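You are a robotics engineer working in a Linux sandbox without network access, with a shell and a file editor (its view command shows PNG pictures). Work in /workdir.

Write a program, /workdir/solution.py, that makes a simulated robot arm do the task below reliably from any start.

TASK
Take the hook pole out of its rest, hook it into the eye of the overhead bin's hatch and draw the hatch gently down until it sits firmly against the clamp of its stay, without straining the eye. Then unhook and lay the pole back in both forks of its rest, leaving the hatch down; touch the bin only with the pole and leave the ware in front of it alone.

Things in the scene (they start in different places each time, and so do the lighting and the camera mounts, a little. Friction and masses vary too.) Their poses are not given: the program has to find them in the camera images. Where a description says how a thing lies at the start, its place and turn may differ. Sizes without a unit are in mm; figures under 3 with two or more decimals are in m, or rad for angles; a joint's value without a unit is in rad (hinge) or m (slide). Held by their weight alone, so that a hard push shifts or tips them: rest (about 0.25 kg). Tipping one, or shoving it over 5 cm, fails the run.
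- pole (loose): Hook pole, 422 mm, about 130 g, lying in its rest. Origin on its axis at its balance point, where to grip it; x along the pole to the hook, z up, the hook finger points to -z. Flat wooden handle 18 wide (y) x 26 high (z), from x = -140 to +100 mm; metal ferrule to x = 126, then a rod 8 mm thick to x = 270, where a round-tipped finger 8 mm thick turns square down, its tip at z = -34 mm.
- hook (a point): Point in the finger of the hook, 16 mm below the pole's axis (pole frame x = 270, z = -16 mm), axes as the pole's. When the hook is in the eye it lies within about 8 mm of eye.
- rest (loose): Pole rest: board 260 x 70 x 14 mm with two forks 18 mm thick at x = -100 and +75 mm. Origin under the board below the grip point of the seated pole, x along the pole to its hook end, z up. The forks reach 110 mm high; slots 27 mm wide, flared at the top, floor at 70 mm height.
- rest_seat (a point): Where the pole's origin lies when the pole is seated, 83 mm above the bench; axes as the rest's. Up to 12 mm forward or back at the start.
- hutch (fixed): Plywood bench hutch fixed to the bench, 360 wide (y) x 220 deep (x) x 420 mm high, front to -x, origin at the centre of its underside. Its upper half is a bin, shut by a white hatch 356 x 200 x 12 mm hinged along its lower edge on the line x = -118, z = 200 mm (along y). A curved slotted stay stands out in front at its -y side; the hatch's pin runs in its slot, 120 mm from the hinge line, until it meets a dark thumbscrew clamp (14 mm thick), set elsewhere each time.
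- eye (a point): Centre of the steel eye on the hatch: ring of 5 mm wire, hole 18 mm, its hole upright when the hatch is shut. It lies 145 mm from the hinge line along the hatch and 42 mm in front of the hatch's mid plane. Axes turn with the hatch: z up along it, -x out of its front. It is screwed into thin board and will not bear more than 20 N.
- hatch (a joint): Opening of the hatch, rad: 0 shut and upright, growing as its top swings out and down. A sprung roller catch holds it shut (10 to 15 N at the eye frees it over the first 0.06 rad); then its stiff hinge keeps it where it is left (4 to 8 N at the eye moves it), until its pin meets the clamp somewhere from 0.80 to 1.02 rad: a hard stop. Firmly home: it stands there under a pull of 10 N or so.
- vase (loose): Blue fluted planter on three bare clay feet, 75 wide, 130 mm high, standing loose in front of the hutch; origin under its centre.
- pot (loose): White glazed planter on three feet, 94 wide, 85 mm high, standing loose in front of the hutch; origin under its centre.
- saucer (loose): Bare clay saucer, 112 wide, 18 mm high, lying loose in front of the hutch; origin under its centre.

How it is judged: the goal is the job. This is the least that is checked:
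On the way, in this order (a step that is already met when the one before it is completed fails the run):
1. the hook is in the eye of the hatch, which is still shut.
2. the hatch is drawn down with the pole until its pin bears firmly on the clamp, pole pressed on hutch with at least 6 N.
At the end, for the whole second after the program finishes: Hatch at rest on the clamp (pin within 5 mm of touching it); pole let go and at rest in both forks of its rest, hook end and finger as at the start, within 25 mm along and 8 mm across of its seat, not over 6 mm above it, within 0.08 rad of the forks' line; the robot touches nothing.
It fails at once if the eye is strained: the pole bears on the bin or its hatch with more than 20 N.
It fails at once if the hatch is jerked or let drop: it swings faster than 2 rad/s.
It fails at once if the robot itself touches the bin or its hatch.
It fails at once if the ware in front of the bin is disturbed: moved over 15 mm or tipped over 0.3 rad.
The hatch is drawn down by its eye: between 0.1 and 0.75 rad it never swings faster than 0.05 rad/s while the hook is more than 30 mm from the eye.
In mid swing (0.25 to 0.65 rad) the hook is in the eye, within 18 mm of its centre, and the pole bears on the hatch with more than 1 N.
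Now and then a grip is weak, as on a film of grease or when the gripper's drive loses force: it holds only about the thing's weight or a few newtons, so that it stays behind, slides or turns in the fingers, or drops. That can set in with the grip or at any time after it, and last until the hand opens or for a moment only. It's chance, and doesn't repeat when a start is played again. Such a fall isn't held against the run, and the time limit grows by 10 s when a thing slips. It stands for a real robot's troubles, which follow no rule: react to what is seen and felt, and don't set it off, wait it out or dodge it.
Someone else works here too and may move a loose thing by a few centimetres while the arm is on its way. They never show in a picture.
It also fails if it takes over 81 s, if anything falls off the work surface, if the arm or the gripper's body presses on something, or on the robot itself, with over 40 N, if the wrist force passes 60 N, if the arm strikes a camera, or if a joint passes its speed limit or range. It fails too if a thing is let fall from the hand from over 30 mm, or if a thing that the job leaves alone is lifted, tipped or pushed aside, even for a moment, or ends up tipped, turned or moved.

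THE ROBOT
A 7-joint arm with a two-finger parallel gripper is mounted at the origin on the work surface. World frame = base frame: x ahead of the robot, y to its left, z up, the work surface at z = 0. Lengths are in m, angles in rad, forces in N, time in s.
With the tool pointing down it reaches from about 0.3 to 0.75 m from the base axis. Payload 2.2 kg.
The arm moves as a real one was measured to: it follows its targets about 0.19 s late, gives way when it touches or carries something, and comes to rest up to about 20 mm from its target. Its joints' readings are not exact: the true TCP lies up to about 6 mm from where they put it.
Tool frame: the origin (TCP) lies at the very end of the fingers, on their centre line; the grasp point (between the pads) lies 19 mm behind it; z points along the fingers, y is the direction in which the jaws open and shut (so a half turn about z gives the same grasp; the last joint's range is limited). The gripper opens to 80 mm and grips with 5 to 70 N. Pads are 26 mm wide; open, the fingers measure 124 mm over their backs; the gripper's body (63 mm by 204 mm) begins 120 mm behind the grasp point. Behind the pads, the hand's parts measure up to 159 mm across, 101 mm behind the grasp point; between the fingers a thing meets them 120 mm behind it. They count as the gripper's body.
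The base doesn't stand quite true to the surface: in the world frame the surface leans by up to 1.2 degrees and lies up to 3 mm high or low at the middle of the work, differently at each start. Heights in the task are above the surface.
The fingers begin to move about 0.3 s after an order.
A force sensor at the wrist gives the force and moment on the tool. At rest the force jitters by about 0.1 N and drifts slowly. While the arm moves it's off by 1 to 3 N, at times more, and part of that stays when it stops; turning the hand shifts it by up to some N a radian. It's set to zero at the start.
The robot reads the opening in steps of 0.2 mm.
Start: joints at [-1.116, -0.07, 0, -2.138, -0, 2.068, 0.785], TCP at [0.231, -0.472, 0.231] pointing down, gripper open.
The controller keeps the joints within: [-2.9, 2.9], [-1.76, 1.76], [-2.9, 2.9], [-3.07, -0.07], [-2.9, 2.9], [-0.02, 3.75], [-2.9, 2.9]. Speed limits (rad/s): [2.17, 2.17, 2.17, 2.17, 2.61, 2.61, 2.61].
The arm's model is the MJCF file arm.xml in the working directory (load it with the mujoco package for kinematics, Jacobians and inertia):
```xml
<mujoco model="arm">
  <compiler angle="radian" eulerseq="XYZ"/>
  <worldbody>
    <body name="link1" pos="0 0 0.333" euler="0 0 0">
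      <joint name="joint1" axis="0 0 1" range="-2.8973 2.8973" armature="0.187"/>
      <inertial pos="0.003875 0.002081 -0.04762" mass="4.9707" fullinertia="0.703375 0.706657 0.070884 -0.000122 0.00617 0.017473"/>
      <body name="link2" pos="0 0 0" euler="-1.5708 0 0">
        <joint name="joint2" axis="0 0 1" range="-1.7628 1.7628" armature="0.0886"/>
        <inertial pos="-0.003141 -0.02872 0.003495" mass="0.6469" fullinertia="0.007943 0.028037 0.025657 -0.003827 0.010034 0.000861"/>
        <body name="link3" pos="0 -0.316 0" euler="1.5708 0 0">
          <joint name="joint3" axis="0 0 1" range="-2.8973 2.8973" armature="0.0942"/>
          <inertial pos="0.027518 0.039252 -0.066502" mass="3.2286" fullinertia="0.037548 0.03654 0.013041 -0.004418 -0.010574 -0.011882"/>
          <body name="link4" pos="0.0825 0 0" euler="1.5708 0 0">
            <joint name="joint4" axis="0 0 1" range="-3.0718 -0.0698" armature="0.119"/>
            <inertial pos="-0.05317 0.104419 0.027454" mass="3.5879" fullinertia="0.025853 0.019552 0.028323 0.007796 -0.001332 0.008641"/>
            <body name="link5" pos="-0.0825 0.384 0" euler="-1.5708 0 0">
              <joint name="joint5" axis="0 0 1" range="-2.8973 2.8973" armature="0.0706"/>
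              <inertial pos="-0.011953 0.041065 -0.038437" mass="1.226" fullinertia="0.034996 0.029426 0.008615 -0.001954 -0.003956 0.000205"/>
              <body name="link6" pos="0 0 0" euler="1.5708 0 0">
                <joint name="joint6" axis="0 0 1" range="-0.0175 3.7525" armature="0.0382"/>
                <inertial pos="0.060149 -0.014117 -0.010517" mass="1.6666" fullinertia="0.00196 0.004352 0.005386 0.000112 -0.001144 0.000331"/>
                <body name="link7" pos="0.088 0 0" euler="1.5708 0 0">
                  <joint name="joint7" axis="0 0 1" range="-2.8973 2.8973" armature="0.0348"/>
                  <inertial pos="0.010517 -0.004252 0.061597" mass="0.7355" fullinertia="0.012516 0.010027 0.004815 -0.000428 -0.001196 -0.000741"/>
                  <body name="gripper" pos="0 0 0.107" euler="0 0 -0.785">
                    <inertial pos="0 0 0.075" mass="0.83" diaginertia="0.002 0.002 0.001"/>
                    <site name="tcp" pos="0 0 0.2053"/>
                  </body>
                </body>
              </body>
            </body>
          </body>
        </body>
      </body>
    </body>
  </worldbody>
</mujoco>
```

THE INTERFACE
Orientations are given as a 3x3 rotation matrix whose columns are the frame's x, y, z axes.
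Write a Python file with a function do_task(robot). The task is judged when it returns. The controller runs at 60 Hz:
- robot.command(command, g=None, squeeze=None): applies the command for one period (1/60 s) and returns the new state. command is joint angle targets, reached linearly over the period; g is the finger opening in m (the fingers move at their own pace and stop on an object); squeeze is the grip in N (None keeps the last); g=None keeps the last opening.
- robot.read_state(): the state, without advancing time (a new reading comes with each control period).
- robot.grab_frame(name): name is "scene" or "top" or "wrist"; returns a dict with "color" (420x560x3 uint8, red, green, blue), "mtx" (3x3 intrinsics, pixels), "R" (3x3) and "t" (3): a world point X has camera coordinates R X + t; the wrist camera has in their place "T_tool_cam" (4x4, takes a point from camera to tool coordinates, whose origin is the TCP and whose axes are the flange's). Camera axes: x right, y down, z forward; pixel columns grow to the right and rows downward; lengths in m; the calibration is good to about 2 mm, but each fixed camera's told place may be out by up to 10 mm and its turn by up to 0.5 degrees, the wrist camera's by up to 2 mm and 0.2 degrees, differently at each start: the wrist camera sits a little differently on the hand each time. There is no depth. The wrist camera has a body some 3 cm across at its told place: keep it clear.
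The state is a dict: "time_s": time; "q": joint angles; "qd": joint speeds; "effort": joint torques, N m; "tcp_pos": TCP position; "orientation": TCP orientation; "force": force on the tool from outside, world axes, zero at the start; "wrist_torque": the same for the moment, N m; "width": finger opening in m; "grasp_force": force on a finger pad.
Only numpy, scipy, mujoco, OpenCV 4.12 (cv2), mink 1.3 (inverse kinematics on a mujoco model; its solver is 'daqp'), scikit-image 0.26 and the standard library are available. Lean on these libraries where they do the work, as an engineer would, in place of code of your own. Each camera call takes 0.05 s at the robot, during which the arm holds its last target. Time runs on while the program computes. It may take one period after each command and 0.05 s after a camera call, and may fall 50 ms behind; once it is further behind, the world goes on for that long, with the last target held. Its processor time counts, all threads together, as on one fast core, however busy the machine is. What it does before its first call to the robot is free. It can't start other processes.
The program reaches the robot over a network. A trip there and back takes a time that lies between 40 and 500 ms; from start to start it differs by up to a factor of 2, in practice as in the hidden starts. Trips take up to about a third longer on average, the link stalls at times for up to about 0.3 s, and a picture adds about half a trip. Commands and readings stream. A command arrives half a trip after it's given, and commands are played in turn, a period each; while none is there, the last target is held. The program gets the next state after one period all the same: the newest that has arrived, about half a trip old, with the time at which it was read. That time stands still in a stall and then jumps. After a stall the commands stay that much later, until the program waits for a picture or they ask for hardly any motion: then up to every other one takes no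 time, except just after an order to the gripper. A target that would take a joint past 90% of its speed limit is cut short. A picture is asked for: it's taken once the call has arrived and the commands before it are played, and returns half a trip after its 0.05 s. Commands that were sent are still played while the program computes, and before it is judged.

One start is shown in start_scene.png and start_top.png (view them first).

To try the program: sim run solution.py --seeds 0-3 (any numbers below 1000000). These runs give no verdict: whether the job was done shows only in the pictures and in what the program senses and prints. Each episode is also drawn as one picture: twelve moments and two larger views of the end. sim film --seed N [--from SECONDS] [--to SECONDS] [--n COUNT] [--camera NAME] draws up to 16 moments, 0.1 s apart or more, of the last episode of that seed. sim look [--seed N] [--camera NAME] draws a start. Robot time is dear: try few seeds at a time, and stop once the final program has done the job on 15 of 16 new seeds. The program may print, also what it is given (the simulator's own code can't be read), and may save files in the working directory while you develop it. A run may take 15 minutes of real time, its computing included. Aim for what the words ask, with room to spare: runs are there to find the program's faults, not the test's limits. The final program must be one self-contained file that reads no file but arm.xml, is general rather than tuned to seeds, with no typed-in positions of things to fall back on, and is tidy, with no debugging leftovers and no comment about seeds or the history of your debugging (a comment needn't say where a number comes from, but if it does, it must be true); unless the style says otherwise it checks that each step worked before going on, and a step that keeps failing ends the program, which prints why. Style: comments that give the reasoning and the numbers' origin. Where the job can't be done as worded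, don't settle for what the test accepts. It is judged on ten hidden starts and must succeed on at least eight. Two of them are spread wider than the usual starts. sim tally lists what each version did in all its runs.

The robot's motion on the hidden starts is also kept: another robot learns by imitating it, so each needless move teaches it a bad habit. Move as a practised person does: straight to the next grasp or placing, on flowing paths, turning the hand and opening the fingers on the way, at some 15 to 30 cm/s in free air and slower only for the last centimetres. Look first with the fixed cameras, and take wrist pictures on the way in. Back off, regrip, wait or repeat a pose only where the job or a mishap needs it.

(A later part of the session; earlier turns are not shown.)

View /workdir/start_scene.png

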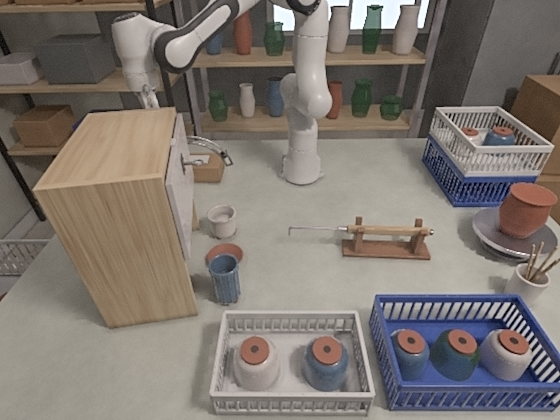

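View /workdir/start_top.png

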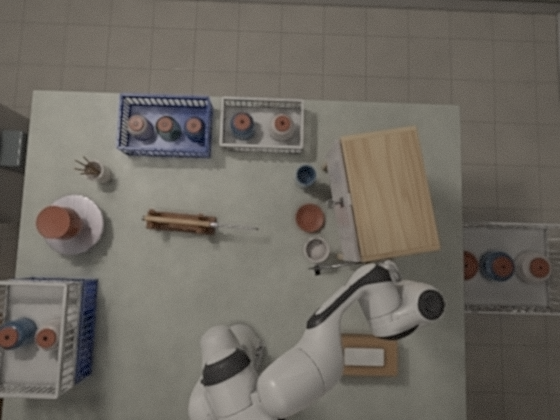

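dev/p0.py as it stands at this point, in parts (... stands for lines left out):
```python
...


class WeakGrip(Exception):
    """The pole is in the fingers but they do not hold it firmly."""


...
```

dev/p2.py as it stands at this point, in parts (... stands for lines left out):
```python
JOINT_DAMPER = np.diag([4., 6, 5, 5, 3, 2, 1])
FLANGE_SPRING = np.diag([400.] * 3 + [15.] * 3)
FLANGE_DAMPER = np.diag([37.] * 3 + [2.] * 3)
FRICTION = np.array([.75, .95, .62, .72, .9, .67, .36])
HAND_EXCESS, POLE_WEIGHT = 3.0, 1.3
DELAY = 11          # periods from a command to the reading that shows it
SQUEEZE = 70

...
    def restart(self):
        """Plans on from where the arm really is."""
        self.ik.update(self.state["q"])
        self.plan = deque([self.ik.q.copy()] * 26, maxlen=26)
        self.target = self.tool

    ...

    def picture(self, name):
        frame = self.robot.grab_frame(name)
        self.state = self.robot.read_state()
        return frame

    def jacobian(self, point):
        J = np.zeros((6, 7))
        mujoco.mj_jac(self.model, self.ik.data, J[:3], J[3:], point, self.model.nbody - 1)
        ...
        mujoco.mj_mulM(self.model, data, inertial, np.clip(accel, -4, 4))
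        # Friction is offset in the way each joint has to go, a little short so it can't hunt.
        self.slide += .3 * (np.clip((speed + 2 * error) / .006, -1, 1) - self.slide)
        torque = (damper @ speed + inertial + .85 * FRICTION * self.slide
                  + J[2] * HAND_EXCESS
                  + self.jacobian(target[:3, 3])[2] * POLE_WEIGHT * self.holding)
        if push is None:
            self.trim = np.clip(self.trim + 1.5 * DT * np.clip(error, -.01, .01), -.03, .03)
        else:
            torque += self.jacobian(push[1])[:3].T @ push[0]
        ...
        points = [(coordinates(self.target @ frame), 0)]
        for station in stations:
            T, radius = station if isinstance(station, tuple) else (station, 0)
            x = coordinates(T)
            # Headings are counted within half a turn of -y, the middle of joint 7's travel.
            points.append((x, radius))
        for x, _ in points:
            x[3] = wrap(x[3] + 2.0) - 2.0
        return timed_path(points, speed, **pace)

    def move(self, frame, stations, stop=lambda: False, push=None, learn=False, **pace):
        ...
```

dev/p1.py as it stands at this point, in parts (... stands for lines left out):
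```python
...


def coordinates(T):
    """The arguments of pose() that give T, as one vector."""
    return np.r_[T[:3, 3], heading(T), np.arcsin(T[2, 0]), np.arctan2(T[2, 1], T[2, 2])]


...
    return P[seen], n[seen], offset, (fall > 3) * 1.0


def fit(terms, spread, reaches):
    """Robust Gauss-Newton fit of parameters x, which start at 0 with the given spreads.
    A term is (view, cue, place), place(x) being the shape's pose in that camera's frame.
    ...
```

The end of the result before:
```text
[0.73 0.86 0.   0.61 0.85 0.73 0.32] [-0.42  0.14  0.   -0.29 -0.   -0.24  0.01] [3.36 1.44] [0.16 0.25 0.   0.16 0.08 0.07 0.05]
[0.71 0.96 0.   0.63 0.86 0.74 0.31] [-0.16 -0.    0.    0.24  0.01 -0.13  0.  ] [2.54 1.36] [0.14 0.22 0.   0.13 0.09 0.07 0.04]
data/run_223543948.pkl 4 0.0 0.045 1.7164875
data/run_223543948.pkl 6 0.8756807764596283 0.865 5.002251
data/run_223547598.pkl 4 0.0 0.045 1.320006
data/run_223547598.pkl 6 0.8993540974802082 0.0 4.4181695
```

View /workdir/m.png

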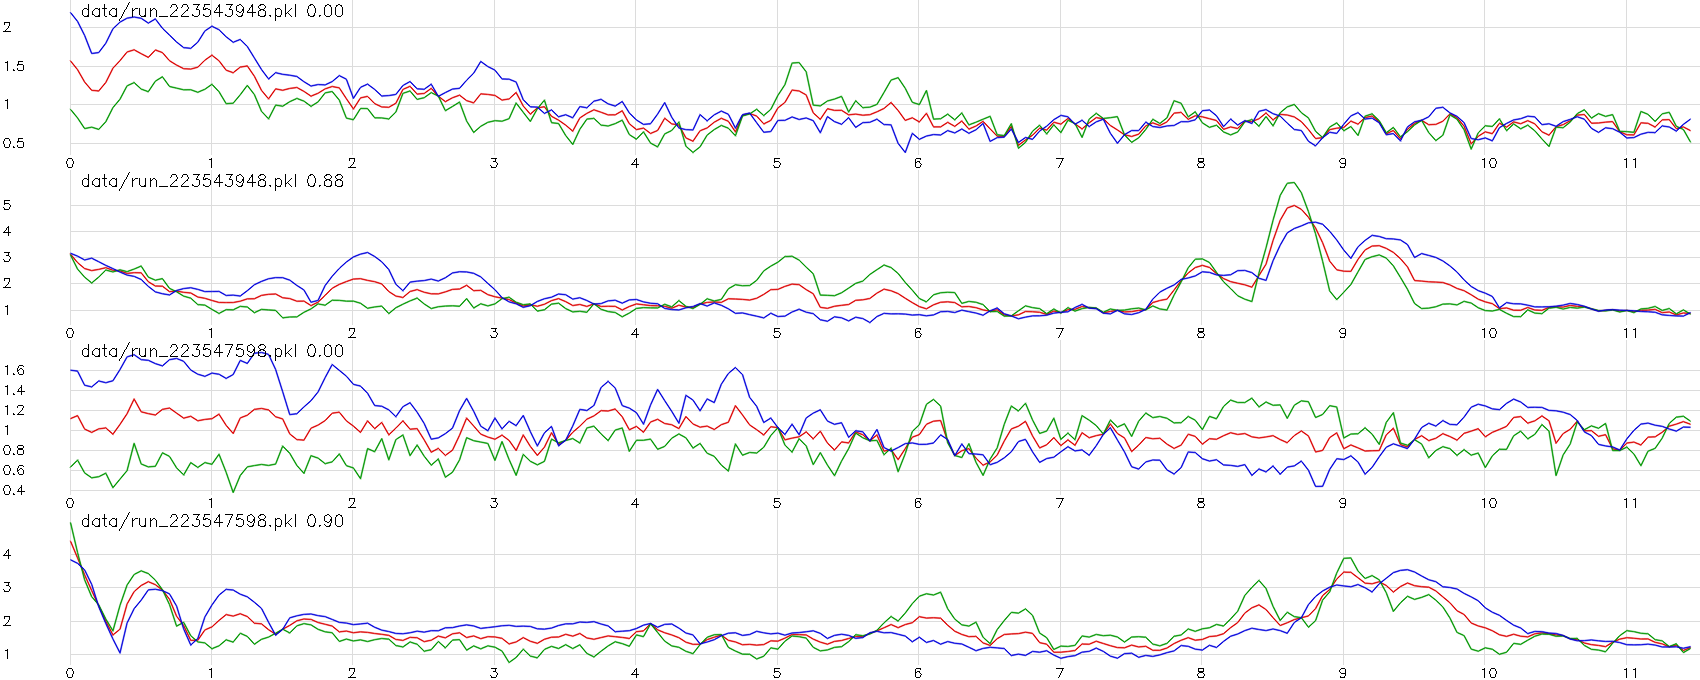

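```bash
cd /workdir; python - <<'E'
s=open('dev/p0.py').read()
s=s.replace('''"""The pole is in the fingers but they do not hold it firmly."""''','''"""The pole is in the fingers but has to be laid back and taken afresh."""''')
open('dev/p0.py','w').write(s)

s=open('dev/p2.py').read()
s=s.replace("[.75, .95, .62, .72, .9, .67, .36]","[.72, .92, .62, .64, .86, .72, .32]").replace("3.0, 1.3","3.0, 1.35")
s=s.replace("DELAY = 11 ","DELAY = 10 ").replace("* 26, maxlen=26","* 20, maxlen=20")
s=s.replace(".85 * FRICTION",".9 * FRICTION")
s=s.replace("self.trim = np.clip(self.trim + 1.5 * DT * np.clip(error, -.01, .01), -.03, .03)","self.trim = np.clip(self.trim + 2.2 * DT * np.clip(error, -.004, .004), -.02, .02)")
s=s.replace("""        self.state = self.robot.read_state()
        return frame""","""        self.state = self.robot.read_state()
        # All commands have been played by now, so the older targets no longer count.
        self.plan.extend(list(self.plan)[-6:])
        return frame""") if 0 else s
s=s.replace("""            x = coordinates(T)
            # Headings are counted within half a turn of -y, the middle of joint 7's travel.
            points.append((x, radius))
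        for x, _ in points:
            x[3] = wrap(x[3] + 2.0) - 2.0
""","""            points.append((coordinates(T), radius))
""")
open('dev/p2.py','w').write(s)

s=open('dev/p1.py').read()
s=s.replace('''    """The arguments of pose() that give T, as one vector."""
    return np.r_[T[:3, 3], heading(T), np.arcsin(T[2, 0]), np.arctan2(T[2, 1], T[2, 2])]''','''    """The arguments of pose() that give T, as one vector. The heading is counted within half
    a turn of -2 rad, so that blending two of them never takes joint 7 the long way round."""
    return np.r_[T[:3, 3], wrap(heading(T) + 2) - 2, np.arcsin(np.clip(T[2, 0], -1, 1)),
                 np.arctan2(T[2, 1], T[2, 2])]''')
s=s.replace('''def fit(terms''','''def find_opening(views, hutch):
    """The hatch's opening: where its top and near edges show best, both in the pictures and
    as a change since the start. With no such change anywhere it is still shut."""
    u = np.linspace(0, 1, 12)[:, None]
    edges = np.array([(1 - u) * (x, *a) + u * (x, *b) for x in (-.006, .006) for a, b in
                      (((-.17, .2), (0, .2)), ((0, .2), (.17, .2)), ((.178, .06), (.178, .19)))])
    angles = np.arange(.04, 1.1, .008)
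    P = np.array([apply(hatch_pose(hutch, angle), edges) for angle in angles])
    score = 0
    for view in views:
        uv = view.pixels(apply(view.T, P))
        d = uv[:, :, -1:] - uv[:, :, :1]
        n = d[..., ::-1] * (1, -1) / norm(d, axis=-1, keepdims=True)
        steps = [np.abs(np.median(sample(image, uv + n) - sample(image, uv - n), axis=2))
                 for image in (view.light, view.fresh)]
        score = score + np.sqrt(np.minimum(*steps)).mean(axis=1) / len(views)
    print("   opening", round(angles[score.argmax()],3), round(score.max(),2), round(score[np.abs(angles-angles[score.argmax()])>.03].max(),2))  #DBG
    return angles[score.argmax()] if score.max() > 2 else 0.0


def fit(terms''')
open('dev/p1.py','w').write(s)

s=open('dev/p3.py').read()
s=s.replace("(0, 0, -.024)","(0, 0, -.028)").replace("its axis 24 mm","its axis 28 mm")
s=s.replace("        a[3], b[3] = wrap(np.array([a[3], b[3]]) + 2.0) - 2.0\n","")
s=s.replace("NO_FORCE =","FIRM_FORCE = 12.0                               # the task's 10 N and the reading's error\nNO_FORCE =")
a=s.index('    def look_at_pole'); b=s.index('    # ------------------------------------------------------------ planning')
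s=s[:a]+'''    def fixed_view(self, name):
        """A picture from a fixed camera, and the tool's pose in that camera's world."""
        first = self.first[name == "top"]
        view = View(self.arm.picture(name), first.T, first)
        view.tool = inv(self.offset) @ self.arm.tool
        for part in fingers(self.arm.state["width"]):
            view.hide(view.tool, part)
        return view

    def find_rest(self, scene):
        """Places the rest from the scene camera, for when the wrist camera has lost it."""
        if self.arm.holding:
            scene.hide(scene.tool @ self.grip, box((-.15, .11), (-.015, .015), (-.02, .02)))
        board = pose((BOARD_X, 0, .014))
        coarse, _ = find_slab(scene, self.rest @ board, (.26, .07), .12, np.arange(-.5, .51, .08))

        def rest(x):
            return coarse @ inv(board) @ pose(x[:3], x[3])

        covers = [] if self.arm.holding else [apply(SEAT, HANDLE)]
        x, found = fit([(scene, outline(REST, covers, 2), lambda x: scene.T @ rest(x))],
                       [.03, .03, .001, .1], (12, 6, 3, 2))
        self.say(f"find rest {found} {np.round(coordinates(inv(self.rest)@rest(x))*1000)}")  #DBG
        if found[0] > .5:
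            self.rest, self.pole = rest(x), rest(x) @ inv(self.rest) @ self.pole

    def look_at_pole(self, views, at_hutch=True):
        """Fits the held pole in fixed-camera views, the scene's first. What differs from the
        arm's own account is shared between slip in the fingers and the offset between
        cameras and arm; once that offset is known, nearly all of it goes to slip."""
        if self.arm.state["width"] < EMPTY:
            raise Dropped
        scene, tool = views[0], views[0].tool
        known = at_hutch and self.offset_known
        loose = [.001] * 3 + [.002] * 2 if known else [.005] * 3 + [.006] * 2
        best = (-1,)
        for slip in (.003, .02):
            start = self.grip
            if slip > .003:
                # Not where it was. The fingers let it slip only in the plane of their pads.
                side = pose((-.02, 0, 0), roll=np.pi / 2)
                coarse, _ = find_slab(scene, tool @ self.grip @ side, (.24, .03), .12,
                                      np.arange(-.8, .81, .05), .012)
                start = inv(tool) @ coarse @ inv(side)

            def grip(x, start=start):
                return start @ pose((x[0], 0, x[1]), 0, x[2])

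            def error(x):
                turn = x[6] * np.array([0, 0, 1]) + x[7] * tool[:3, 1]
                return nudge(np.r_[tool[:3, 3] + x[3:6], turn]) @ pose(-tool[:3, 3])

            terms = [(view, cue, lambda x, view=view: view.T @ error(x) @ view.tool @ grip(x))
                     for view in views for cue in (outline([HANDLE], (), 2), handle_ends, rod)]
            terms.append((scene, finger, terms[0][2]))
            x, found = fit(terms, [slip, slip, .05] + loose, (8, 4, 2, 2))
            score = found[0] * (1 + 2 * found[1]) / 3
            if score > best[0]:
                best = (score, grip(x), error(x), found, x)
            if score > .6:
                break
        self.say(f"pole {np.round(best[3],2)} x {np.round(best[4]*1000,1)} grip {np.round(coordinates(inv(GRASP)@best[1])*1000,1)}")  #DBG
        if best[0] < .25:
            return False
        self.grip = best[1]
        if at_hutch:
            self.offset, self.offset_known = self.offset @ inv(best[2]), True
            self.hutch = self.offset @ self.seen_hutch
        return True

    def look_at_hook(self):
        """Updates the grip, and returns the hatch's opening as seen; None if the pole is not."""
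        views = [self.fixed_view(name) for name in ("scene", "top")]
        return find_opening(views, self.seen_hutch) if self.look_at_pole(views) else None

'''+s[b:]
s=s.replace("OPEN = .06\n","OPEN = .06\nEMPTY = .008                                    # the 18 mm handle reads 14 mm or more\n")
a=s.index('    def slack(self)')
s=s[:a]+'''    def slack(self):
        return self.arm.state["grasp_force"] < SQUEEZE / 2 or self.arm.state["width"] < EMPTY

    def bumped(self):
        """Fast moves throw the force reading off by a few newtons, but not by this much."""
        return norm(self.arm.force(6)) > 9

    def held_at(self):
        """Where the fingers are on the pole: along it, below its axis, and their turn."""
        x = coordinates(inv(self.grip) @ GRASP)
        return x[0], -x[2], x[4]

    def reach_pole(self):
        """From above the rest down to the grasp, checked again just before the fingers shut."""
        arm = self.arm
        for _ in range(4):
            if self.fresh_look or self.look_at_rest():
                self.fresh_look = False
                arm.tare()
                if arm.move(GRASP, [(up(self.pole, .07), .04), self.pole], slow_end=.008,
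                            creep=.06, stop=lambda: arm.force()[2] > 6):
                    arm.hold(.1)
                    if self.look_at_rest(close=True):
                        off = np.abs(coordinates(inv(self.pole) @ arm.tool @ GRASP))
                        self.say(f"grasp off {np.round(off*1000,1)}")  #DBG
                        if off[0] > .006 or off[1] > .004 or off[3] > .03:
                            arm.move(GRASP, [self.pole], speed=.1)
                        return
                arm.move(GRASP, [up(arm.target @ GRASP, LOOK)])
            self.find_rest(self.fixed_view("scene"))
            arm.move(GRASP, [up(self.pole, LOOK)])
            arm.hold(.1)
        raise Failed("the pole is not seen in its rest, or can't be reached")

    def take_pole(self):
        arm = self.arm
        self.reach_pole()
        for _ in range(3):
            arm.opening = 0.0
            arm.hold(.4)
            if arm.hold(.8, until=lambda: not self.slack(), push=NO_FORCE):
                x = coordinates(inv(GRASP) @ inv(arm.tool) @ self.pole)
                self.grip = GRASP @ pose((x[0], 0, x[2]), 0, x[4])
                arm.holding = True
                return
            self.say("the fingers do not grip: closing them afresh")
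            self.let_go()
        raise Failed("the fingers do not grip the pole")

    def let_go(self):
        arm = self.arm
        arm.opening, arm.holding = OPEN, False
        if not arm.hold(2, until=lambda: arm.state["width"] > .028, push=NO_FORCE):
            raise Failed("the fingers do not open")

    def over_rest(self):
        """Whether the pole is still, or again, down between the forks or just above them."""
        x = coordinates(inv(self.rest @ SEAT) @ self.arm.target @ self.grip)
        return abs(x[0]) < .05 and abs(x[1]) < .03 and x[2] < .09

    def behind(self, hook):
        """A station out in front of the hatch, the handle raised clear of the rest."""
        return pose(hook[:3, 3] - .09 * pose(yaw=self.heading)[:3, 0], self.heading, .15)

    def carry_to_eye(self):
        arm = self.arm
        self.plan_pull()
        for _ in range(3):
            # Far enough off to allow for a centimetre of error, more under a leaning hatch.
            hover = self.in_eye(self.angle) @ pose((-.006 - .03 * self.angle, 0, .046))
            stations = [(self.behind(hover), .1), hover]
            here = arm.target @ self.grip @ HOOK
            if self.over_rest():
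                lift = self.rest[2, 3] + .2 - here[2, 3]
                stations.insert(0, (up(here, lift), .07))
            elif norm((here - hover)[:3, 3]) < .12:
                stations = [hover]
            if arm.move(self.grip @ HOOK, stations, slow_start=.005, creep=.08,
                        stop=lambda: self.slack() or self.bumped()):
                return
            self.say("the grip or the load has changed on the way: looking at the pole")
            self.look_at_pole([self.fixed_view("scene")], at_hutch=False)
            self.require_grip()
        raise WeakGrip

    def require_grip(self):
        along, below, turn = self.held_at()
        if self.slack() or abs(along) > .04 or below < -.012 or abs(turn) > .2:
            raise WeakGrip

    def hook_in(self):
        """From a hover near the eye: aim by the pictures, then lower the finger along its own
        axis. It has 5 mm of play; if it lands on the wire, the way it is pushed is the way in."""
        arm = self.arm
        hint = np.zeros(3)
        for _ in range(5):
            arm.hold(.1)
            seen = self.look_at_hook()
            if seen is None:
                continue
            self.require_grip()
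            if abs(seen - self.angle) > .05:
                self.angle = seen
            hook = self.grip @ HOOK
            centred = self.in_eye(self.angle) @ pose(hint)
            arm.tare()
            arm.move(hook, [centred @ pose((0, 0, .031))], speed=.08)
            arm.hold(.8, until=lambda: norm(arm.miss(hook)[:2]) < .002)
            self.say(f"aimed {np.round(arm.miss(hook)*1000,1)}")  #DBG
            pushes = [np.zeros(3)]

            def landed():
                pushes.append(arm.force() @ centred[:3, :3])
                return norm(pushes[-1]) > 3 or self.slack()

            arm.move(hook, [centred], speed=.04, stop=landed)
            arm.hold(.1, push=NO_FORCE)
            self.say(f"in {np.round((inv(centred)@arm.tool@hook)[:3,3]*1000,1)} F {np.round(max(pushes,key=norm),1)}")  #DBG
            self.hooked = True
            if (inv(centred) @ arm.tool @ hook)[2, 3] < .008:
                return
            self.say("the finger has met the wire: aiming again")
            hint += np.clip(.003 * pushes[-1], -.003, .003) * (1, 1, 0)
            arm.move(hook, [centred @ pose((0, 0, .044))], speed=.1)
            self.hooked = False
        raise Failed("the hook does not go into the eye")

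    def draw_down(self):
        """Pulls until the hatch stands on the clamp (True) or stops following (False).
        The swing's pace falls as the pull nears its allowance, so the force creeps up to the
        catch's release and, at the end, to a firm pull on the clamp. Whatever the hatch lags
        behind the plan is turned into pull, so the hook stays on the eye's arc."""
        arm = self.arm
        back = inv(self.grip @ HOOK)
        shut = self.angle < .03
        planned = checked = self.angle = self.angle_held()
        check = .3 if shut else checked + .13
        plans = deque([planned] * DELAY, maxlen=DELAY)
        past = deque(maxlen=24)
        hinge, peak_force = [], 0.0
        pull = rate = 0.0
        home = False
        for k in range(int(14 / DT)):
            self.angle = self.angle_held()
            felt = norm(arm.force())
            peak_force = max(peak_force, felt)
            past.append((self.angle, felt))
            angles, forces = np.array(past).T
            if .25 < self.angle < .7:
                hinge.append(felt * self.lever(self.angle))
            allowed = CATCH_FORCE
            if self.angle > .15:
                # Enough to move the hinge as felt so far, and 5 N over for the clamp.
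                stiff = np.median(hinge) if hinge else 5.0
                allowed = np.clip(stiff / self.lever(self.angle) + 5, FIRM_FORCE, 15)
            if k % 12 == 0: self.say(f"  ang {self.angle:.3f} plan {planned:.3f} pull {pull:.1f} F {np.round(arm.force() @ (arm.tool@self.grip)[:3,:3],1)} allowed {allowed:.1f} miss {np.round((inv(self.in_eye(self.angle,1))@arm.tool@self.grip@HOOK)[:3,3]*1000,1)} gf {arm.state['grasp_force']:.0f}")  #DBG2
            home = (len(past) == past.maxlen and self.angle > .72 and np.ptp(angles) < .012
                    and forces.min() > allowed - 2.5 and felt > allowed - 1)
            no_catch = shut and self.angle > .07 and peak_force < 5.5
            if home or no_catch or self.angle > 1.08 or self.slack():
                break
            # A pole sliding through greasy fingers can feel like the hinge, so the hatch is
            # watched: every quarter radian, and sooner if the pull goes light.
            light = forces[-12:].mean() < 1.7 and self.angle > max(checked + .08, .15)
            if self.angle > check or light:
                seen = find_opening([self.fixed_view("scene")], self.seen_hutch)
                checked = self.angle = self.angle_held()
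                self.say(f"check {seen:.3f} {checked:.3f}")  #DBG
                if abs(seen - checked) > .05:
                    break
                check = checked + .28
                plans.extend([planned] * (DELAY // 2))
            rate += .2 * (np.clip((allowed - felt) / (.6 * PULL_SPRING), -.2, .28) - rate)
            lag = plans[0] - self.angle
            planned += (rate - 2.5 * lag) * DT
            pull = np.clip(pull + 2.5 * lag * PULL_SPRING * DT, 0, allowed + 2)
            plans.append(planned)
            hook = self.in_eye(planned, 1)
            arm.step(hook @ back, push=(-pull * hook[:3, 0], hook[:3, 3]))
        self.say(f"end of pull: home {home} angle {self.angle:.3f} force {felt:.1f} peak {peak_force:.1f} hinge {np.median(hinge) if hinge else 0:.1f}")  #DBG
        # Let the pull go, and centre the finger in the ring.
        for u in np.linspace(0, 1, 20):
            hook = self.in_eye(planned + u * (self.angle - planned), 1 - u * u)
            arm.step(hook @ back, push=(-pull * (1 - u) * hook[:3, 0], hook[:3, 3]))
        return home

    def work_hatch(self):
        """Hooks in and pulls, and goes on from wherever the hatch is after a miss or a slip."""
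        slips = 0
        for _ in range(5):
            if not self.hooked:
                self.carry_to_eye()
                self.hook_in()
            home = self.draw_down()
            before = self.held_at()[0]
            seen = self.look_at_hook()
            if seen is None:
                raise Failed("the pole is not seen in the hand")
            self.angle = self.angle_held(0)
            if abs(seen - self.angle) > .08:
                self.say("the hook is not in the eye")
                self.angle = seen
                self.arm.move(self.grip @ HOOK, [self.arm.target @ self.grip @ HOOK
                                                 @ pose((0, 0, .04))], speed=.1)
                self.hooked = False
            elif home:
                self.down = True
                self.say(f"the hatch stands on the clamp at {seen:.2f} rad")
                return
            elif before - self.held_at()[0] > .005:
                self.say("the pole has slid in the fingers")
                slips += 1
                if slips > 1:
                    raise WeakGrip
            self.require_grip()
        raise Failed("the hatch does not come down to the clamp")

    def seat(self):
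        """Where to lay the pole: its seat, unless slipped fingers would then meet a fork."""
        along = self.held_at()[0]
        return self.rest @ SEAT @ pose((np.clip(along, -.066, .042) - along, 0, 0))

    def carry_back(self):
        arm = self.arm
        hook = self.grip @ HOOK
        above = self.seat() @ pose((-.01, 0, .11)) @ HOOK
        if self.hooked:
            out = arm.target @ hook @ pose((0, 0, .042))
            if not arm.move(hook, [(out, .012), (self.behind(out), .1), above],
                            slow_start=.026, creep=.06, stop=self.bumped):
                self.say("the hook has caught")
                raise Failed("the hook does not come out of the eye")
            self.hooked = False
        elif not self.over_rest():
            here = arm.target @ hook
            near = norm(here[:3, 3] - self.in_eye(self.angle)[:3, 3]) < .1
            arm.move(hook, [(self.behind(here), .1)] * int(near) + [above], speed=.2)

    def lay_back(self):
        """Lowers the pole into the forks, wherever they now are, and lets it go."""
        arm = self.arm
        for _ in range(4):
            if not self.over_rest():
                scene = self.fixed_view("scene")
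                self.look_at_pole([scene], at_hutch=False)
                if not self.look_at_rest():
                    self.find_rest(scene)
                    arm.move(self.grip, [self.seat() @ pose((-.01, 0, .11))])
                    continue
            seat = self.seat()
            height = (inv(seat) @ arm.target @ self.grip)[2, 3]
            arm.tare()
            arm.move(self.grip, [(up(seat, min(.055, height)), .012), up(seat, -.004)], speed=.15,
                     slow_end=.012, stop=lambda: arm.force()[2] > 3.5)
            arm.hold(.1, push=NO_FORCE)
            self.say(f"laid {np.round(coordinates(inv(seat)@arm.tool@self.grip)*1000,1)} F {np.round(arm.force(),1)}")  #DBG
            if (inv(seat) @ arm.tool @ self.grip)[2, 3] < .01 or arm.state["width"] < EMPTY:
                self.pole = seat
                return
            self.say("the pole has met the top of a fork: looking again")
            arm.move(self.grip, [seat @ pose((-.01, 0, .11))], speed=.15)
        raise Failed("the pole does not go into the forks")

    def withdraw(self):
        """Opens the hand and lifts it. True if the pole is seen to lie in its seat."""
        arm = self.arm
        self.let_go()
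        here = arm.target @ GRASP
        above = up(self.pole, LOOK)
        arm.move(GRASP, [(up(here, .08), .04), above] if here[2, 3] < above[2, 3] - .08 else [above])
        arm.hold(.1)
        self.fresh_look = self.look_at_rest()
        return self.fresh_look and abs((inv(self.rest) @ self.pole)[0, 3]) < .016

    def run(self):
        arm = self.arm
        if not any(self.survey() for _ in range(3)):
            raise Failed("the hutch and the rest are not seen")
        self.first_rest = self.rest
        arm.opening = OPEN
        arm.move(GRASP, self.way_out(up(self.pole, LOOK)), learn=True, speed=.37)
        arm.hold(.1, learn=True)
        arm.learn_bias()
        for _ in range(4):
            self.take_pole()
            try:
                try:
                    if not self.down:
                        self.work_hatch()
                except WeakGrip:
                    self.say("the grip is weak: laying the pole back to take it afresh")
                self.carry_back()
                self.lay_back()
            except Dropped:
                self.say("the pole has left the fingers")
                self.hooked = False
            if self.withdraw() and self.down:
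                self.say("done: the hatch is down and the pole lies in its rest")
                return
        raise Failed("the pole keeps slipping")


def do_task(robot):
    job = Job(robot)
    try:
        job.run()
    except Failed as reason:
        job.say(f"stopped: {reason}")
'''
s=s.replace("OPEN = .06\n","OPEN = .06\nLOOK = .15                                      # from this high the wrist camera sees all the handle\n")
s=s.replace("self.hooked = self.down = False","self.hooked = self.down = False\n        self.fresh_look = False     # the pole has just been seen in its rest from above")
s=s.replace('''    def angle_held(self):
        """The hatch's opening as told by where the hook, drawn against the wire, now is."""''','''    def angle_held(self, drawn=1):
        """The hatch's opening as told by where the hook now is."""''').replace("ahead = (self.in_eye(angle, 1)","ahead = (self.in_eye(angle, drawn)")
s=s.replace("        if best[0] < .5:\n            return False\n        self.rest","        if best[0] < (.7 if holding else .5):\n            return False\n        self.rest")
open('dev/p3.py','w').write(s)
E
sh dev/build.sh; export OMP_NUM_THREADS=1; python dev/mysim.py "[(0,{})]" 1; time python dev/mysim.py "[(i,dict(wide=1+.4*(i>8))) for i in range(1,17)]"
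```

```text
0 {} OK  t 28.5 catch 12.7 hinge 7.7 stop 0.96 end 0.96 peak 14.5 firm 14.5 w 0.55 touch 0 knock 0.0 eye 1.3 mid 6.8 pole [-0.  0. -0.  1. -0.  0.] rest moved 0 tip 0.00
  0.2 s  way [-0.09  0.02  0.28] gap 0.013
  4.5 s  rest [1.   0.5  1.   0.43] moved [-4.9  5.1  0.9] -0.000 pole [ 1.9 -1.2 83. ]
  5.9 s  rest [0.99 0.   0.   0.5 ] moved [ 0.2  0.2 -0.3] 0.001 pole [ 1.9  0.4 83. ]
  5.9 s  grasp off [0.9 1.8 0.8 7.1 1.3 0.3]
  6.7 s  pull turn 0.00 pitch 0.5 gap 0.137
  9.8 s  pole [1.   1.   1.   0.73 1.   1.   0.  ] x [ 0.5 -0.2 -2.1 -4.1 -1.9 -0.2  1.   0.1] grip [ 1.3  0.  -1.1  0.  -0.5  0. ]
   opening 0.08 0.61 0.6
 10.3 s  aimed [-1.3 -0.5  1.9]
 11.4 s  in [ 0.1  0.2 -0.1] F [ 0.   0.4 -0.6]
   opening 0.312 2.68 2.09
 14.1 s  check 0.312 0.308
   opening 0.624 2.62 2.37
 16.7 s  check 0.624 0.619
   opening 0.92 2.67 2.38
 19.3 s  check 0.920 0.910
 20.7 s  end of pull: home True angle 0.952 force 14.0 peak 14.0 hinge 8.2
 21.3 s  pole [1.  0.5 1.  0.5 0.  1.  1. ] x [-0.4  0.7 10.6 -0.3  0.   0.   0.  -0. ] grip [ 0.9  0.  -0.4  0.  10.1  0. ]
   opening 0.968 3.09 3.02
 21.3 s  the hatch stands on the clamp at 0.97 rad
 23.9 s  pole [1.  0.5 1.  1. ] x [ 0.4 -0.2  2.3 -0.8 -1.1 -0.5  0.   0. ] grip [ 1.3  0.  -0.6  0.  12.4  0. ]
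 24.0 s  rest [1.] moved [-0.2 -0.1  0.1] -0.001 pole [ 1.9 -0.  83. ]
 25.6 s  laid [-0.4  0.4 -0.2 -0.  -0.3  1.6] F [0.3 0.4 0.5]
 27.5 s  rest [1.   0.5  1.   0.43] moved [-0.1  0.1  0.1] 0.000 pole [-1.   0.8 83. ]
 27.5 s  done: the hatch is down and the pole lies in its rest

1 {'wide': 1.0} OK  t 24.6 catch 12.7 hinge 4.1 stop 0.89 end 0.89 peak 13.1 firm 13.0 w 0.97 touch 0 knock 0.0 eye 1.3 mid 7.6 pole [ 0.  1. -0.  1. -0.  0.] rest moved 0 tip 0.00
2 {'wide': 1.0} BAD t 25.8 catch 11.4 hinge 6.6 stop 0.81 end 0.81 peak 14.9 firm 14.9 w 0.64 touch 30 knock 0.0 eye 0.2 mid 6.8 pole [ 0.  0. -0. -1. -0. -0.] rest moved 0 tip 0.00
  0.2 s  way [-0.09  0.04  0.28] gap 0.000
  4.3 s  rest [1.   0.5  1.   0.46] moved [-0.6  1.4  1.6] -0.002 pole [-8.3  0.7 83. ]
  5.8 s  rest [1.  0.  0.  0.5] moved [ 0.4  0.4 -0.3] -0.000 pole [-8.3  0.5 83. ]
  5.8 s  grasp off [0.2 0.5 2.7 0.2 1.6 1.4]
  6.6 s  pull turn 0.00 pitch 0.5 gap 0.062
  9.4 s  pole [1.   1.   1.   0.58 0.5  1.   1.  ] x [-0.5 -0.5 -1.  -1.8  1.2 -1.8  0.7 -0. ] grip [-0.4  0.  -0.9  0.  -1.5  0. ]
   opening 0.184 0.58 0.57
  9.9 s  aimed [-1.6  0.1  0.8]
 11.0 s  in [ 0.4 -0.4  0.7] F [ 0.5  0.2 -0.2]
   opening 0.304 2.61 2.18
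 13.2 s  check 0.304 0.306
   opening 0.6 3.03 2.38
 15.6 s  check 0.600 0.603
 18.2 s  end of pull: home True angle 0.814 force 12.3 peak 12.3 hinge 6.7
 18.8 s  pole [0.85 0.5  1.   0.54 0.   1.   1.  ] x [ 0.6  0.4 11.9 -0.1 -0.   0.1  0.3 -0. ] grip [ 0.1  0.  -0.4  0.  10.4  0. ]
   opening 0.824 2.97 2.59
 18.8 s  the hatch stands on the clamp at 0.82 rad
 21.2 s  pole [1.  0.5 1.  1. ] x [ 0.1 -0.2  0.1 -0.5 -0.1 -0.7  0.   0. ] grip [ 0.2  0.  -0.6  0.  10.5  0. ]
 21.3 s  rest [1.] moved [-0.4 -0.5  0.1] -0.001 pole [-8.3  0.  83. ]
 22.9 s  laid [-0.   0.8 -0.6 -1.2 -0.6  1.3] F [-0.1 -0.1  1.4]
 24.7 s  rest [0.99 0.5  1.   0.41] moved [0.  0.1 0.4] 0.002 pole [-0.4 -0.8 83. ]
 24.7 s  done: the hatch is down and the pole lies in its rest

3 {'wide': 1.0} BAD t 24.1 catch 13.7 hinge 4.5 stop 0.84 end 0.83 peak 14.2 firm 13.1 w 1.01 touch 28 knock 0.0 eye 0.3 mid 7.1 pole [-4.  2. -0. -3. -0. -0.] rest moved 0 tip 0.00
  0.2 s  way [-0.06  0.12  0.28] gap 0.000
  4.2 s  rest [1.   0.5  1.   0.46] moved [-6.9  1.   0.2] 0.002 pole [ 2.1 -1.1 83. ]
  5.7 s  rest [0.99 0.   0.   0.5 ] moved [ 0.2 -0.4 -0.1] -0.000 pole [ 2.1  0.5 83. ]
  5.7 s  grasp off [0.7 1.1 0.5 4.7 0.8 0.1]
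  6.4 s  pull turn 0.00 pitch 0.5 gap 0.118
  9.3 s  pole [1.   1.   1.   0.62 0.5  1.   1.  ] x [ 0.6 -0.7 -0.5 -0.2 -2.  -1.4 -1.8  0.1] grip [ 1.1  0.  -1.1  0.   0.2  0. ]
   opening 0.152 0.61 0.6
  9.8 s  aimed [-1.7 -0.9 -0.5]
 10.9 s  in [0.5 0.3 0.9] F [-0.9  0.   0.5]
   opening 0.36 2.63 2.14
 13.0 s  check 0.360 0.363
   opening 0.656 3.04 2.48
 14.9 s  check 0.656 0.668
 16.7 s  end of pull: home True angle 0.830 force 11.1 peak 12.9 hinge 4.0
 17.3 s  pole [1.   0.5  1.   0.57 0.   1.   1.  ] x [-0.3 -0.3 14.9  0.2 -0.  -0.  -0.1 -0. ] grip [ 0.9  0.  -1.4  0.  15.1  0. ]
   opening 0.84 2.94 2.7
 17.3 s  the hatch stands on the clamp at 0.84 rad
 19.6 s  pole [1.  0.5 1.  1. ] x [ 0.1  0.7 -1.  -0.5 -0.3  1.8 -0.3  0. ] grip [ 0.9  0.  -0.7  0.  14.   0. ]
 19.8 s  rest [1.] moved [-0.2  0.2  0.1] -0.001 pole [ 2.1  0.  83. ]
 21.2 s  laid [ 0.3  1.  -0.6 -1.2 -0.4  1.5] F [-0.3  0.   0.2]
 23.0 s  rest [0.98 0.5  1.   0.43] moved [-0.   0.2  0.1] 0.001 pole [-4.3  0.4 83. ]
 23.0 s  done: the hatch is down and the pole lies in its rest

4 {'wide': 1.0} BAD t 20.6 catch 14.4 hinge 6.2 stop 0.84 end 0.84 peak 14.8 firm 14.0 w 0.60 touch 0 knock 0.0 eye 0.6 mid 6.4 pole [211. -31.  66. 498. 483.   1.] rest moved 0 tip 0.00
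  0.3 s  way [-0.02  0.16  0.27] gap 0.034
  4.1 s  rest [1.   0.5  1.   0.46] moved [-1.6 -2.8  0.4] 0.004 pole [ 6.6  0.6 83. ]
  5.6 s  rest [0.98 0.   0.   0.5 ] moved [-0.4 -0.8 -0.3] 0.001 pole [ 6.6  0.5 83. ]
  5.6 s  grasp off [0.8 0.8 1.7 5.7 3.6 0.5]
  6.4 s  pull turn 0.00 pitch 0.5 gap 0.050
  9.2 s  pole [1.   0.5  1.   0.56 0.5  1.   1.  ] x [ 0.6 -0.4 -4.   1.8 -1.4 -0.8 -1.9  0.1] grip [ 0.7  0.  -1.3  0.  -1.5  0. ]
   opening 0.264 0.65 0.6
  9.7 s  aimed [-1.8  0.1  1.1]
 10.8 s  in [0.3 0.4 0.9] F [0.9 0.3 0.3]
   opening 0.32 2.51 2.33
 13.6 s  check 0.320 0.329
   opening 0.632 2.7 2.53
 16.2 s  check 0.632 0.631
 18.8 s  end of pull: home True angle 0.847 force 12.9 peak 14.7 hinge 6.8
 19.4 s  pole [1.  0.5 1.  0.5 0.  1.  1. ] x [ 0.8  0.2 19.6  0.  -0.1  0.1 -0.3 -0. ] grip [ 1.5  0.  -1.1  0.  18.   0. ]
   opening 0.864 3.43 3.15
 19.4 s  the hatch stands on the clamp at 0.86 rad
 19.6 s  the hook has caught
 19.6 s  stopped: the hook does not come out of the eye

5 {'wide': 1.0} OK  t 25.6 catch 10.2 hinge 8.0 stop 0.81 end 0.81 peak 15.0 firm 15.0 w 0.43 touch 0 knock 0.0 eye 0.3 mid 6.1 pole [-3.  0. -0. -1. -0. -0.] rest moved 0 tip 0.00
6 {'wide': 1.0} OK  t 25.0 catch 13.4 hinge 4.5 stop 0.87 end 0.87 peak 14.1 firm 12.4 w 0.87 touch 0 knock 0.0 eye 1.4 mid 8.0 pole [ 0.  2. -0. -2. -0. -0.] rest moved 0 tip 0.00
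7 {'wide': 1.0} BAD t 21.5 catch 14.0 hinge 5.9 stop 0.98 end 0.98 peak 14.4 firm 13.5 w 0.93 touch 0 knock 0.0 eye 0.8 mid 7.0 pole [265. 105.  38. 173. 514.  -3.] rest moved 0 tip 0.00
  0.3 s  way [-0.04  0.18  0.06] gap 0.040
  4.1 s  rest [1.   1.   1.   0.46] moved [-2.3  3.6  0.1] 0.002 pole [-9.6 -1.1 83. ]
  5.5 s  rest [1.  0.  0.  0.5] moved [-0.8 -0.  -0.2] 0.001 pole [-9.6  0.5 83. ]
  5.5 s  grasp off [0.2 1.  2.9 5.4 1.5 0.2]
  6.3 s  pull turn -0.05 pitch 0.5 gap 0.052
  9.3 s  pole [1.   0.5  1.   0.63 0.5  1.   1.  ] x [-0.6 -0.1 -1.4 -2.5  1.3 -0.7 -0.7 -0. ] grip [-1.   0.  -1.3  0.  -0.1  0. ]
   opening 0.104 0.6 0.58
  9.8 s  aimed [-1.6 -0.5  0.2]
 10.9 s  in [0.2 0.8 3.1] F [-0.5  0.3  0.6]
   opening 0.336 3.63 2.08
 13.4 s  check 0.336 0.344
   opening 0.656 2.55 2.18
 15.9 s  check 0.656 0.661
   opening 0.976 2.78 2.63
 18.5 s  check 0.976 0.966
 19.6 s  end of pull: home True angle 0.984 force 11.8 peak 13.6 hinge 5.6
 20.3 s  pole [1.   0.5  1.   0.52 0.   1.   1.  ] x [ 0.6 -0.4 17.6 -0.5 -0.1 -0.  -0.3 -0. ] grip [-0.4  0.  -1.7  0.  17.4  0. ]
   opening 1.0 3.26 3.07
 20.3 s  the hatch stands on the clamp at 1.00 rad
 20.5 s  the hook has caught
 20.5 s  stopped: the hook does not come out of the eye

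8 {'wide': 1.0} BAD t 19.8 catch 10.5 hinge 5.9 stop 0.88 end 0.88 peak 13.7 firm 13.7 w 0.71 touch 0 knock 0.0 eye 0.3 mid 7.6 pole [ 277.   49.   59. -261.  485.    6.] rest moved 0 tip 0.00
  0.2 s  way [-0.02  0.2   0.06] gap 0.040
  4.0 s  rest [1.   0.5  1.   0.43] moved [-4.3 -6.1 -3.4] 0.005 pole [-2.2  0.7 83. ]
  5.5 s  rest [1.  0.  0.  0.5] moved [-0.1  0.4 -0.2] -0.000 pole [-2.2  0.6 83. ]
  5.5 s  grasp off [0.7 0.5 3.1 2.3 1.4 2.6]
  6.3 s  pull turn 0.00 pitch 0.5 gap 0.063
  9.1 s  pole [1.   1.   1.   0.69 0.5  1.   1.  ] x [ 1.   0.6 -2.1  2.3 -2.5  2.4 -3.7  0.1] grip [ 1.4  0.  -0.5  0.  -0.8  0. ]
   opening 0.68 0.62 0.61
  9.6 s  aimed [-1.7  0.8  0.5]
 10.7 s  in [ 0.   0.  -0.2] F [-0.1  0.5 -0.4]
   opening 0.32 2.58 2.24
 12.6 s  check 0.320 0.318
   opening 0.616 4.27 2.03
 15.0 s  check 0.616 0.616
 17.9 s  end of pull: home True angle 0.882 force 12.2 peak 12.3 hinge 6.2
 18.5 s  pole [0.95 0.5  1.   0.52 0.   1.   1.  ] x [-0.1 -0.4 13.4  0.4 -0.1 -0.  -0.  -0. ] grip [ 1.3  0.  -0.9  0.  12.6  0. ]
   opening 0.888 2.91 2.54
 18.5 s  the hatch stands on the clamp at 0.89 rad
 18.7 s  the hook has caught
 18.7 s  stopped: the hook does not come out of the eye

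9 {'wide': 1.4} OK  t 27.4 catch 10.1 hinge 5.7 stop 1.00 end 1.00 peak 15.2 firm 15.2 w 0.56 touch 0 knock 0.0 eye 0.7 mid 7.7 pole [-3. -1. -0. -2. -0. -0.] rest moved 0 tip 0.00
10 {'wide': 1.4} BAD t 21.6 catch 12.1 hinge 7.8 stop 0.99 end 0.99 peak 18.1 firm 18.1 w 0.44 touch 0 knock 0.0 eye 0.4 mid 5.8 pole [ 192. -110.   38.  668.  518.   -3.] rest moved 0 tip 0.00
  0.3 s  way [-0.08 -0.01  0.28] gap 0.026
  4.2 s  rest [1.   1.   1.   0.46] moved [-5.9 -8.3  1.1] 0.002 pole [ 6.8  0.7 83. ]
  5.6 s  rest [1.  0.  0.  0.5] moved [ 0.6  0.3 -0.2] -0.001 pole [ 6.8  0.5 83. ]
  5.6 s  grasp off [1.5 0.1 0.7 1.7 0.6 1.6]
  6.4 s  pull turn 0.00 pitch 0.5 gap 0.117
  9.2 s  pole [1.   0.5  1.   0.66 0.5  1.   1.  ] x [ 0.9 -0.8  1.8  3.1 -2.  -1.4 -1.   0.1] grip [ 1.8  0.  -1.1  0.   0.8  0. ]
   opening 0.04 0.74 0.62
  9.6 s  aimed [-1.6  0.9  4.5]
 10.7 s  in [ 0.2 -0.2  0.5] F [-0.9  0.1 -0.8]
   opening 0.328 2.73 2.3
 13.3 s  check 0.328 0.332
   opening 0.656 3.42 3.12
 15.9 s  check 0.656 0.642
   opening 0.96 4.07 4.01
 18.7 s  check 0.960 0.958
 19.7 s  end of pull: home True angle 0.985 force 14.9 peak 14.9 hinge 7.3
 20.3 s  pole [1.   0.5  1.   0.57 0.   1.   1.  ] x [ 0.1 -0.4 28.5  0.2  0.  -0.  -0.1 -0. ] grip [ 1.8  0.  -1.5  0.  29.2  0. ]
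   opening 1.008 4.03 3.87
 20.3 s  the hatch stands on the clamp at 1.01 rad
 20.5 s  the hook has caught
 20.5 s  stopped: the hook does not come out of the eye

11 {'wide': 1.4} BAD t 26.8 catch 14.7 hinge 6.5 stop 0.83 end 0.83 peak 15.3 firm 14.4 w 0.83 touch 56 knock 0.0 eye 0.7 mid 7.2 pole [-1.  1. -0.  2. -0.  0.] rest moved 0 tip 0.00
  0.3 s  way [-0.09  0.06  0.28] gap 0.000
  4.4 s  rest [1.   0.5  1.   0.43] moved [-1.5  6.2 -1.9] -0.002 pole [-11.1  -1.3  83. ]
  5.9 s  rest [1.  0.  0.  0.5] moved [-0.1  0.4 -0.2] 0.000 pole [-11.1   0.5  83. ]
  5.9 s  grasp off [0.5 2.1 0.8 7.5 0.7 1.3]
  6.7 s  pull turn 0.00 pitch 0.5 gap 0.246
  9.9 s  pole [1.   1.   1.   0.58 0.5  1.   1.  ] x [ 0.5  0.5 -2.9 -6.5  1.4  1.7  0.2  0.1] grip [ 0.6  0.  -0.1  0.  -2.6  0. ]
   opening 0.08 0.67 0.64
 10.5 s  aimed [-1.8 -0.5 -0. ]
 11.6 s  in [0.4 1.  0.8] F [-0.5  0.7  0.4]
   opening 0.32 2.57 2.36
 14.1 s  check 0.320 0.318
   opening 0.624 2.78 2.16
 16.5 s  check 0.624 0.623
 18.8 s  end of pull: home True angle 0.822 force 11.2 peak 14.3 hinge 5.8
 19.4 s  pole [0.91 1.   1.   0.52 0.   1.   1.  ] x [-0.3 -0.4 10.7  0.1 -0.  -0.1 -0.1 -0. ] grip [ 0.3  0.  -0.5  0.   8.   0. ]
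   opening 0.832 2.97 2.54
 19.4 s  the hatch stands on the clamp at 0.83 rad
 22.3 s  pole [1. 1. 1. 1.] x [ 0.2  0.3 -0.9 -0.1 -0.7  0.8 -0.4  0. ] grip [ 0.5  0.  -0.2  0.   7.1  0. ]
 22.5 s  rest [1.] moved [-0.  -0.4  0. ] -0.001 pole [-11.1   0.   83. ]
 23.9 s  laid [-1.   1.3  0.1  0.9 -3.1  4. ] F [-0.7  0.4  2.9]
 25.8 s  rest [1.   0.5  1.   0.43] moved [ 0.  -0.   0.1] 0.001 pole [-2.   1.2 83. ]
 25.8 s  done: the hatch is down and the pole lies in its rest

12 {'wide': 1.4} OK  t 26.1 catch 14.5 hinge 7.4 stop 0.83 end 0.83 peak 15.0 firm 15.0 w 0.70 touch 0 knock 0.0 eye 1.5 mid 6.4 pole [ 0.  2. -0.  0. -0. -0.] rest moved 0 tip 0.00
13 {'wide': 1.4} BAD t 21.0 catch 14.6 hinge 7.9 stop 0.80 end 0.80 peak 17.3 firm 17.3 w 0.53 touch 0 knock 0.0 eye 0.6 mid 7.2 pole [310.  65.  74. 511. 468. -12.] rest moved 0 tip 0.00
  0.3 s  way [0.01 0.18 0.06] gap 0.040
  4.1 s  rest [1.   0.5  1.   0.46] moved [-5.1 -3.   3.2] -0.000 pole [ 5.1 -1.  83. ]
  5.6 s  rest [0.99 0.   0.   0.5 ] moved [ 0.6 -0.4 -0.2] -0.000 pole [ 5.1  0.5 83. ]
  5.6 s  grasp off [1.5 1.1 0.2 6.3 1.1 0.2]
  6.3 s  pull turn 0.00 pitch 0.5 gap 0.078
  9.4 s  pole [1.  0.5 1.  0.7 0.5 1.  1. ] x [-0.4 -0.7  0.8  1.9  1.3 -2.3  1.  -0.1] grip [ 0.7  0.  -0.8  0.   1.7  0. ]
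   opening 0.24 0.6 0.6
  9.9 s  aimed [-1.8  0.4  3. ]
 11.0 s  in [-0.1  1.1  1.7] F [ 0.4  0.3 -0.4]
   opening 0.312 2.63 2.09
 14.2 s  check 0.312 0.317
   opening 0.624 2.73 2.53
 16.6 s  check 0.624 0.617
 19.0 s  end of pull: home True angle 0.807 force 14.0 peak 14.4 hinge 8.0
 19.8 s  pole [1.   0.5  1.   0.52 0.   1.   1.  ] x [ 1.   0.  15.3 -0.3 -0.2  0.   0.1 -0. ] grip [ 1.6  0.  -0.8  0.  17.1  0. ]
   opening 0.824 3.38 3.0
 19.8 s  the hatch stands on the clamp at 0.82 rad
 20.0 s  the hook has caught
 20.0 s  stopped: the hook does not come out of the eye

14 {'wide': 1.4} BAD t 21.5 catch 12.3 hinge 6.3 stop 0.96 end 0.96 peak 14.8 firm 14.8 w 0.56 touch 0 knock 0.0 eye 0.6 mid 7.3 pole [ 214. -167.   44.   54.  506.   -2.] rest moved 0 tip 0.00
  0.2 s  way [-0.06  0.06  0.28] gap 0.035
  4.5 s  rest [1.   0.5  1.   0.43] moved [2.8 4.9 1.9] 0.005 pole [ 5.6  0.6 83. ]
  5.9 s  rest [0.99 0.   0.   0.5 ] moved [ 0.1 -0.3 -0.2] -0.000 pole [ 5.6  0.5 83. ]
  5.9 s  grasp off [0.2 1.1 1.1 3.7 1.6 0.2]
  6.6 s  pull turn 0.00 pitch 0.5 gap 0.143
  9.4 s  pole [1.   0.5  1.   0.65 0.5  1.   1.  ] x [-1.2 -0.  -2.  -3.2  2.2 -0.9 -1.9 -0.1] grip [-1.   0.  -0.9  0.  -0.7  0. ]
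   opening 0.664 0.63 0.62
 10.0 s  aimed [-1.7  0.1  1.3]
 11.1 s  in [0.2 0.5 0.1] F [ 0.5  0.4 -0.7]
   opening 0.312 2.66 2.29
 13.5 s  check 0.312 0.320
   opening 0.624 2.68 2.54
 16.0 s  check 0.624 0.618
   opening 0.92 3.61 3.48
 18.5 s  check 0.920 0.913
 19.7 s  end of pull: home True angle 0.965 force 14.9 peak 14.9 hinge 7.2
 20.3 s  pole [1.  0.5 1.  0.5 0.  1.  1. ] x [ 0.9  0.8 16.1 -0.4 -0.2  0.1 -0.2 -0. ] grip [-0.1  0.  -0.2  0.  15.4  0. ]
   opening 0.984 3.78 3.55
 20.3 s  the hatch stands on the clamp at 0.98 rad
 20.5 s  the hook has caught
 20.5 s  stopped: the hook does not come out of the eye

15 {'wide': 1.4} BAD t 20.7 catch 12.3 hinge 7.9 stop 0.88 end 0.88 peak 17.2 firm 17.2 w 0.64 touch 0 knock 0.0 eye 0.7 mid 6.8 pole [189. 119.  59. 297. 490.  -6.] rest moved 0 tip 0.00
  0.3 s  way [-0.02  0.17  0.06] gap 0.040
  3.8 s  rest [1.   0.5  1.   0.46] moved [-0.2 -4.6  0.2] 0.004 pole [ 4.6  0.6 83. ]
  5.2 s  rest [0.99 0.   0.   0.5 ] moved [ 0.4 -0.  -0.3] -0.001 pole [ 4.6  0.6 83. ]
  5.2 s  grasp off [1.7 0.3 1.2 0.5 1.1 0. ]
  6.0 s  pull turn -0.20 pitch 0.5 gap 0.049
  9.0 s  pole [1.   1.   1.   0.68 0.5  1.   1.  ] x [ 0.2  0.   1.1  2.  -0.5  0.2 -2.9 -0. ] grip [ 1.   0.  -0.7  0.   1.4  0. ]
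   opening 0.32 0.63 0.61
  9.6 s  aimed [-1.8 -0.1 -0.2]
 10.7 s  in [ 0.3 -0.1  1.3] F [-0.4 -0.3 -0.5]
   opening 0.312 4.47 2.19
 13.4 s  check 0.312 0.314
   opening 0.608 2.57 2.23
 15.7 s  check 0.608 0.615
 18.8 s  end of pull: home True angle 0.880 force 14.9 peak 14.9 hinge 7.5
 19.5 s  pole [0.71 0.5  1.   0.52 0.   1.   1.  ] x [ -5.1   1.6 -27.8   0.2   0.   -0.    0.3   0. ] grip [ 1.9  0.  -1.   0.  23.6 -0. ]
   opening 0.888 2.91 2.76
 19.5 s  the hatch stands on the clamp at 0.89 rad
 19.7 s  the hook has caught
 19.7 s  stopped: the hook does not come out of the eye

16 {'wide': 1.4} OK  t 26.4 catch 10.2 hinge 7.2 stop 0.99 end 0.99 peak 16.3 firm 16.3 w 0.48 touch 0 knock 0.0 eye 1.0 mid 7.9 pole [ 3.  1. -0. -0. -0. -0.] rest moved 0 tip 0.00

real	0m22.051s
user	1m18.174s
sys	0m0.332s
```

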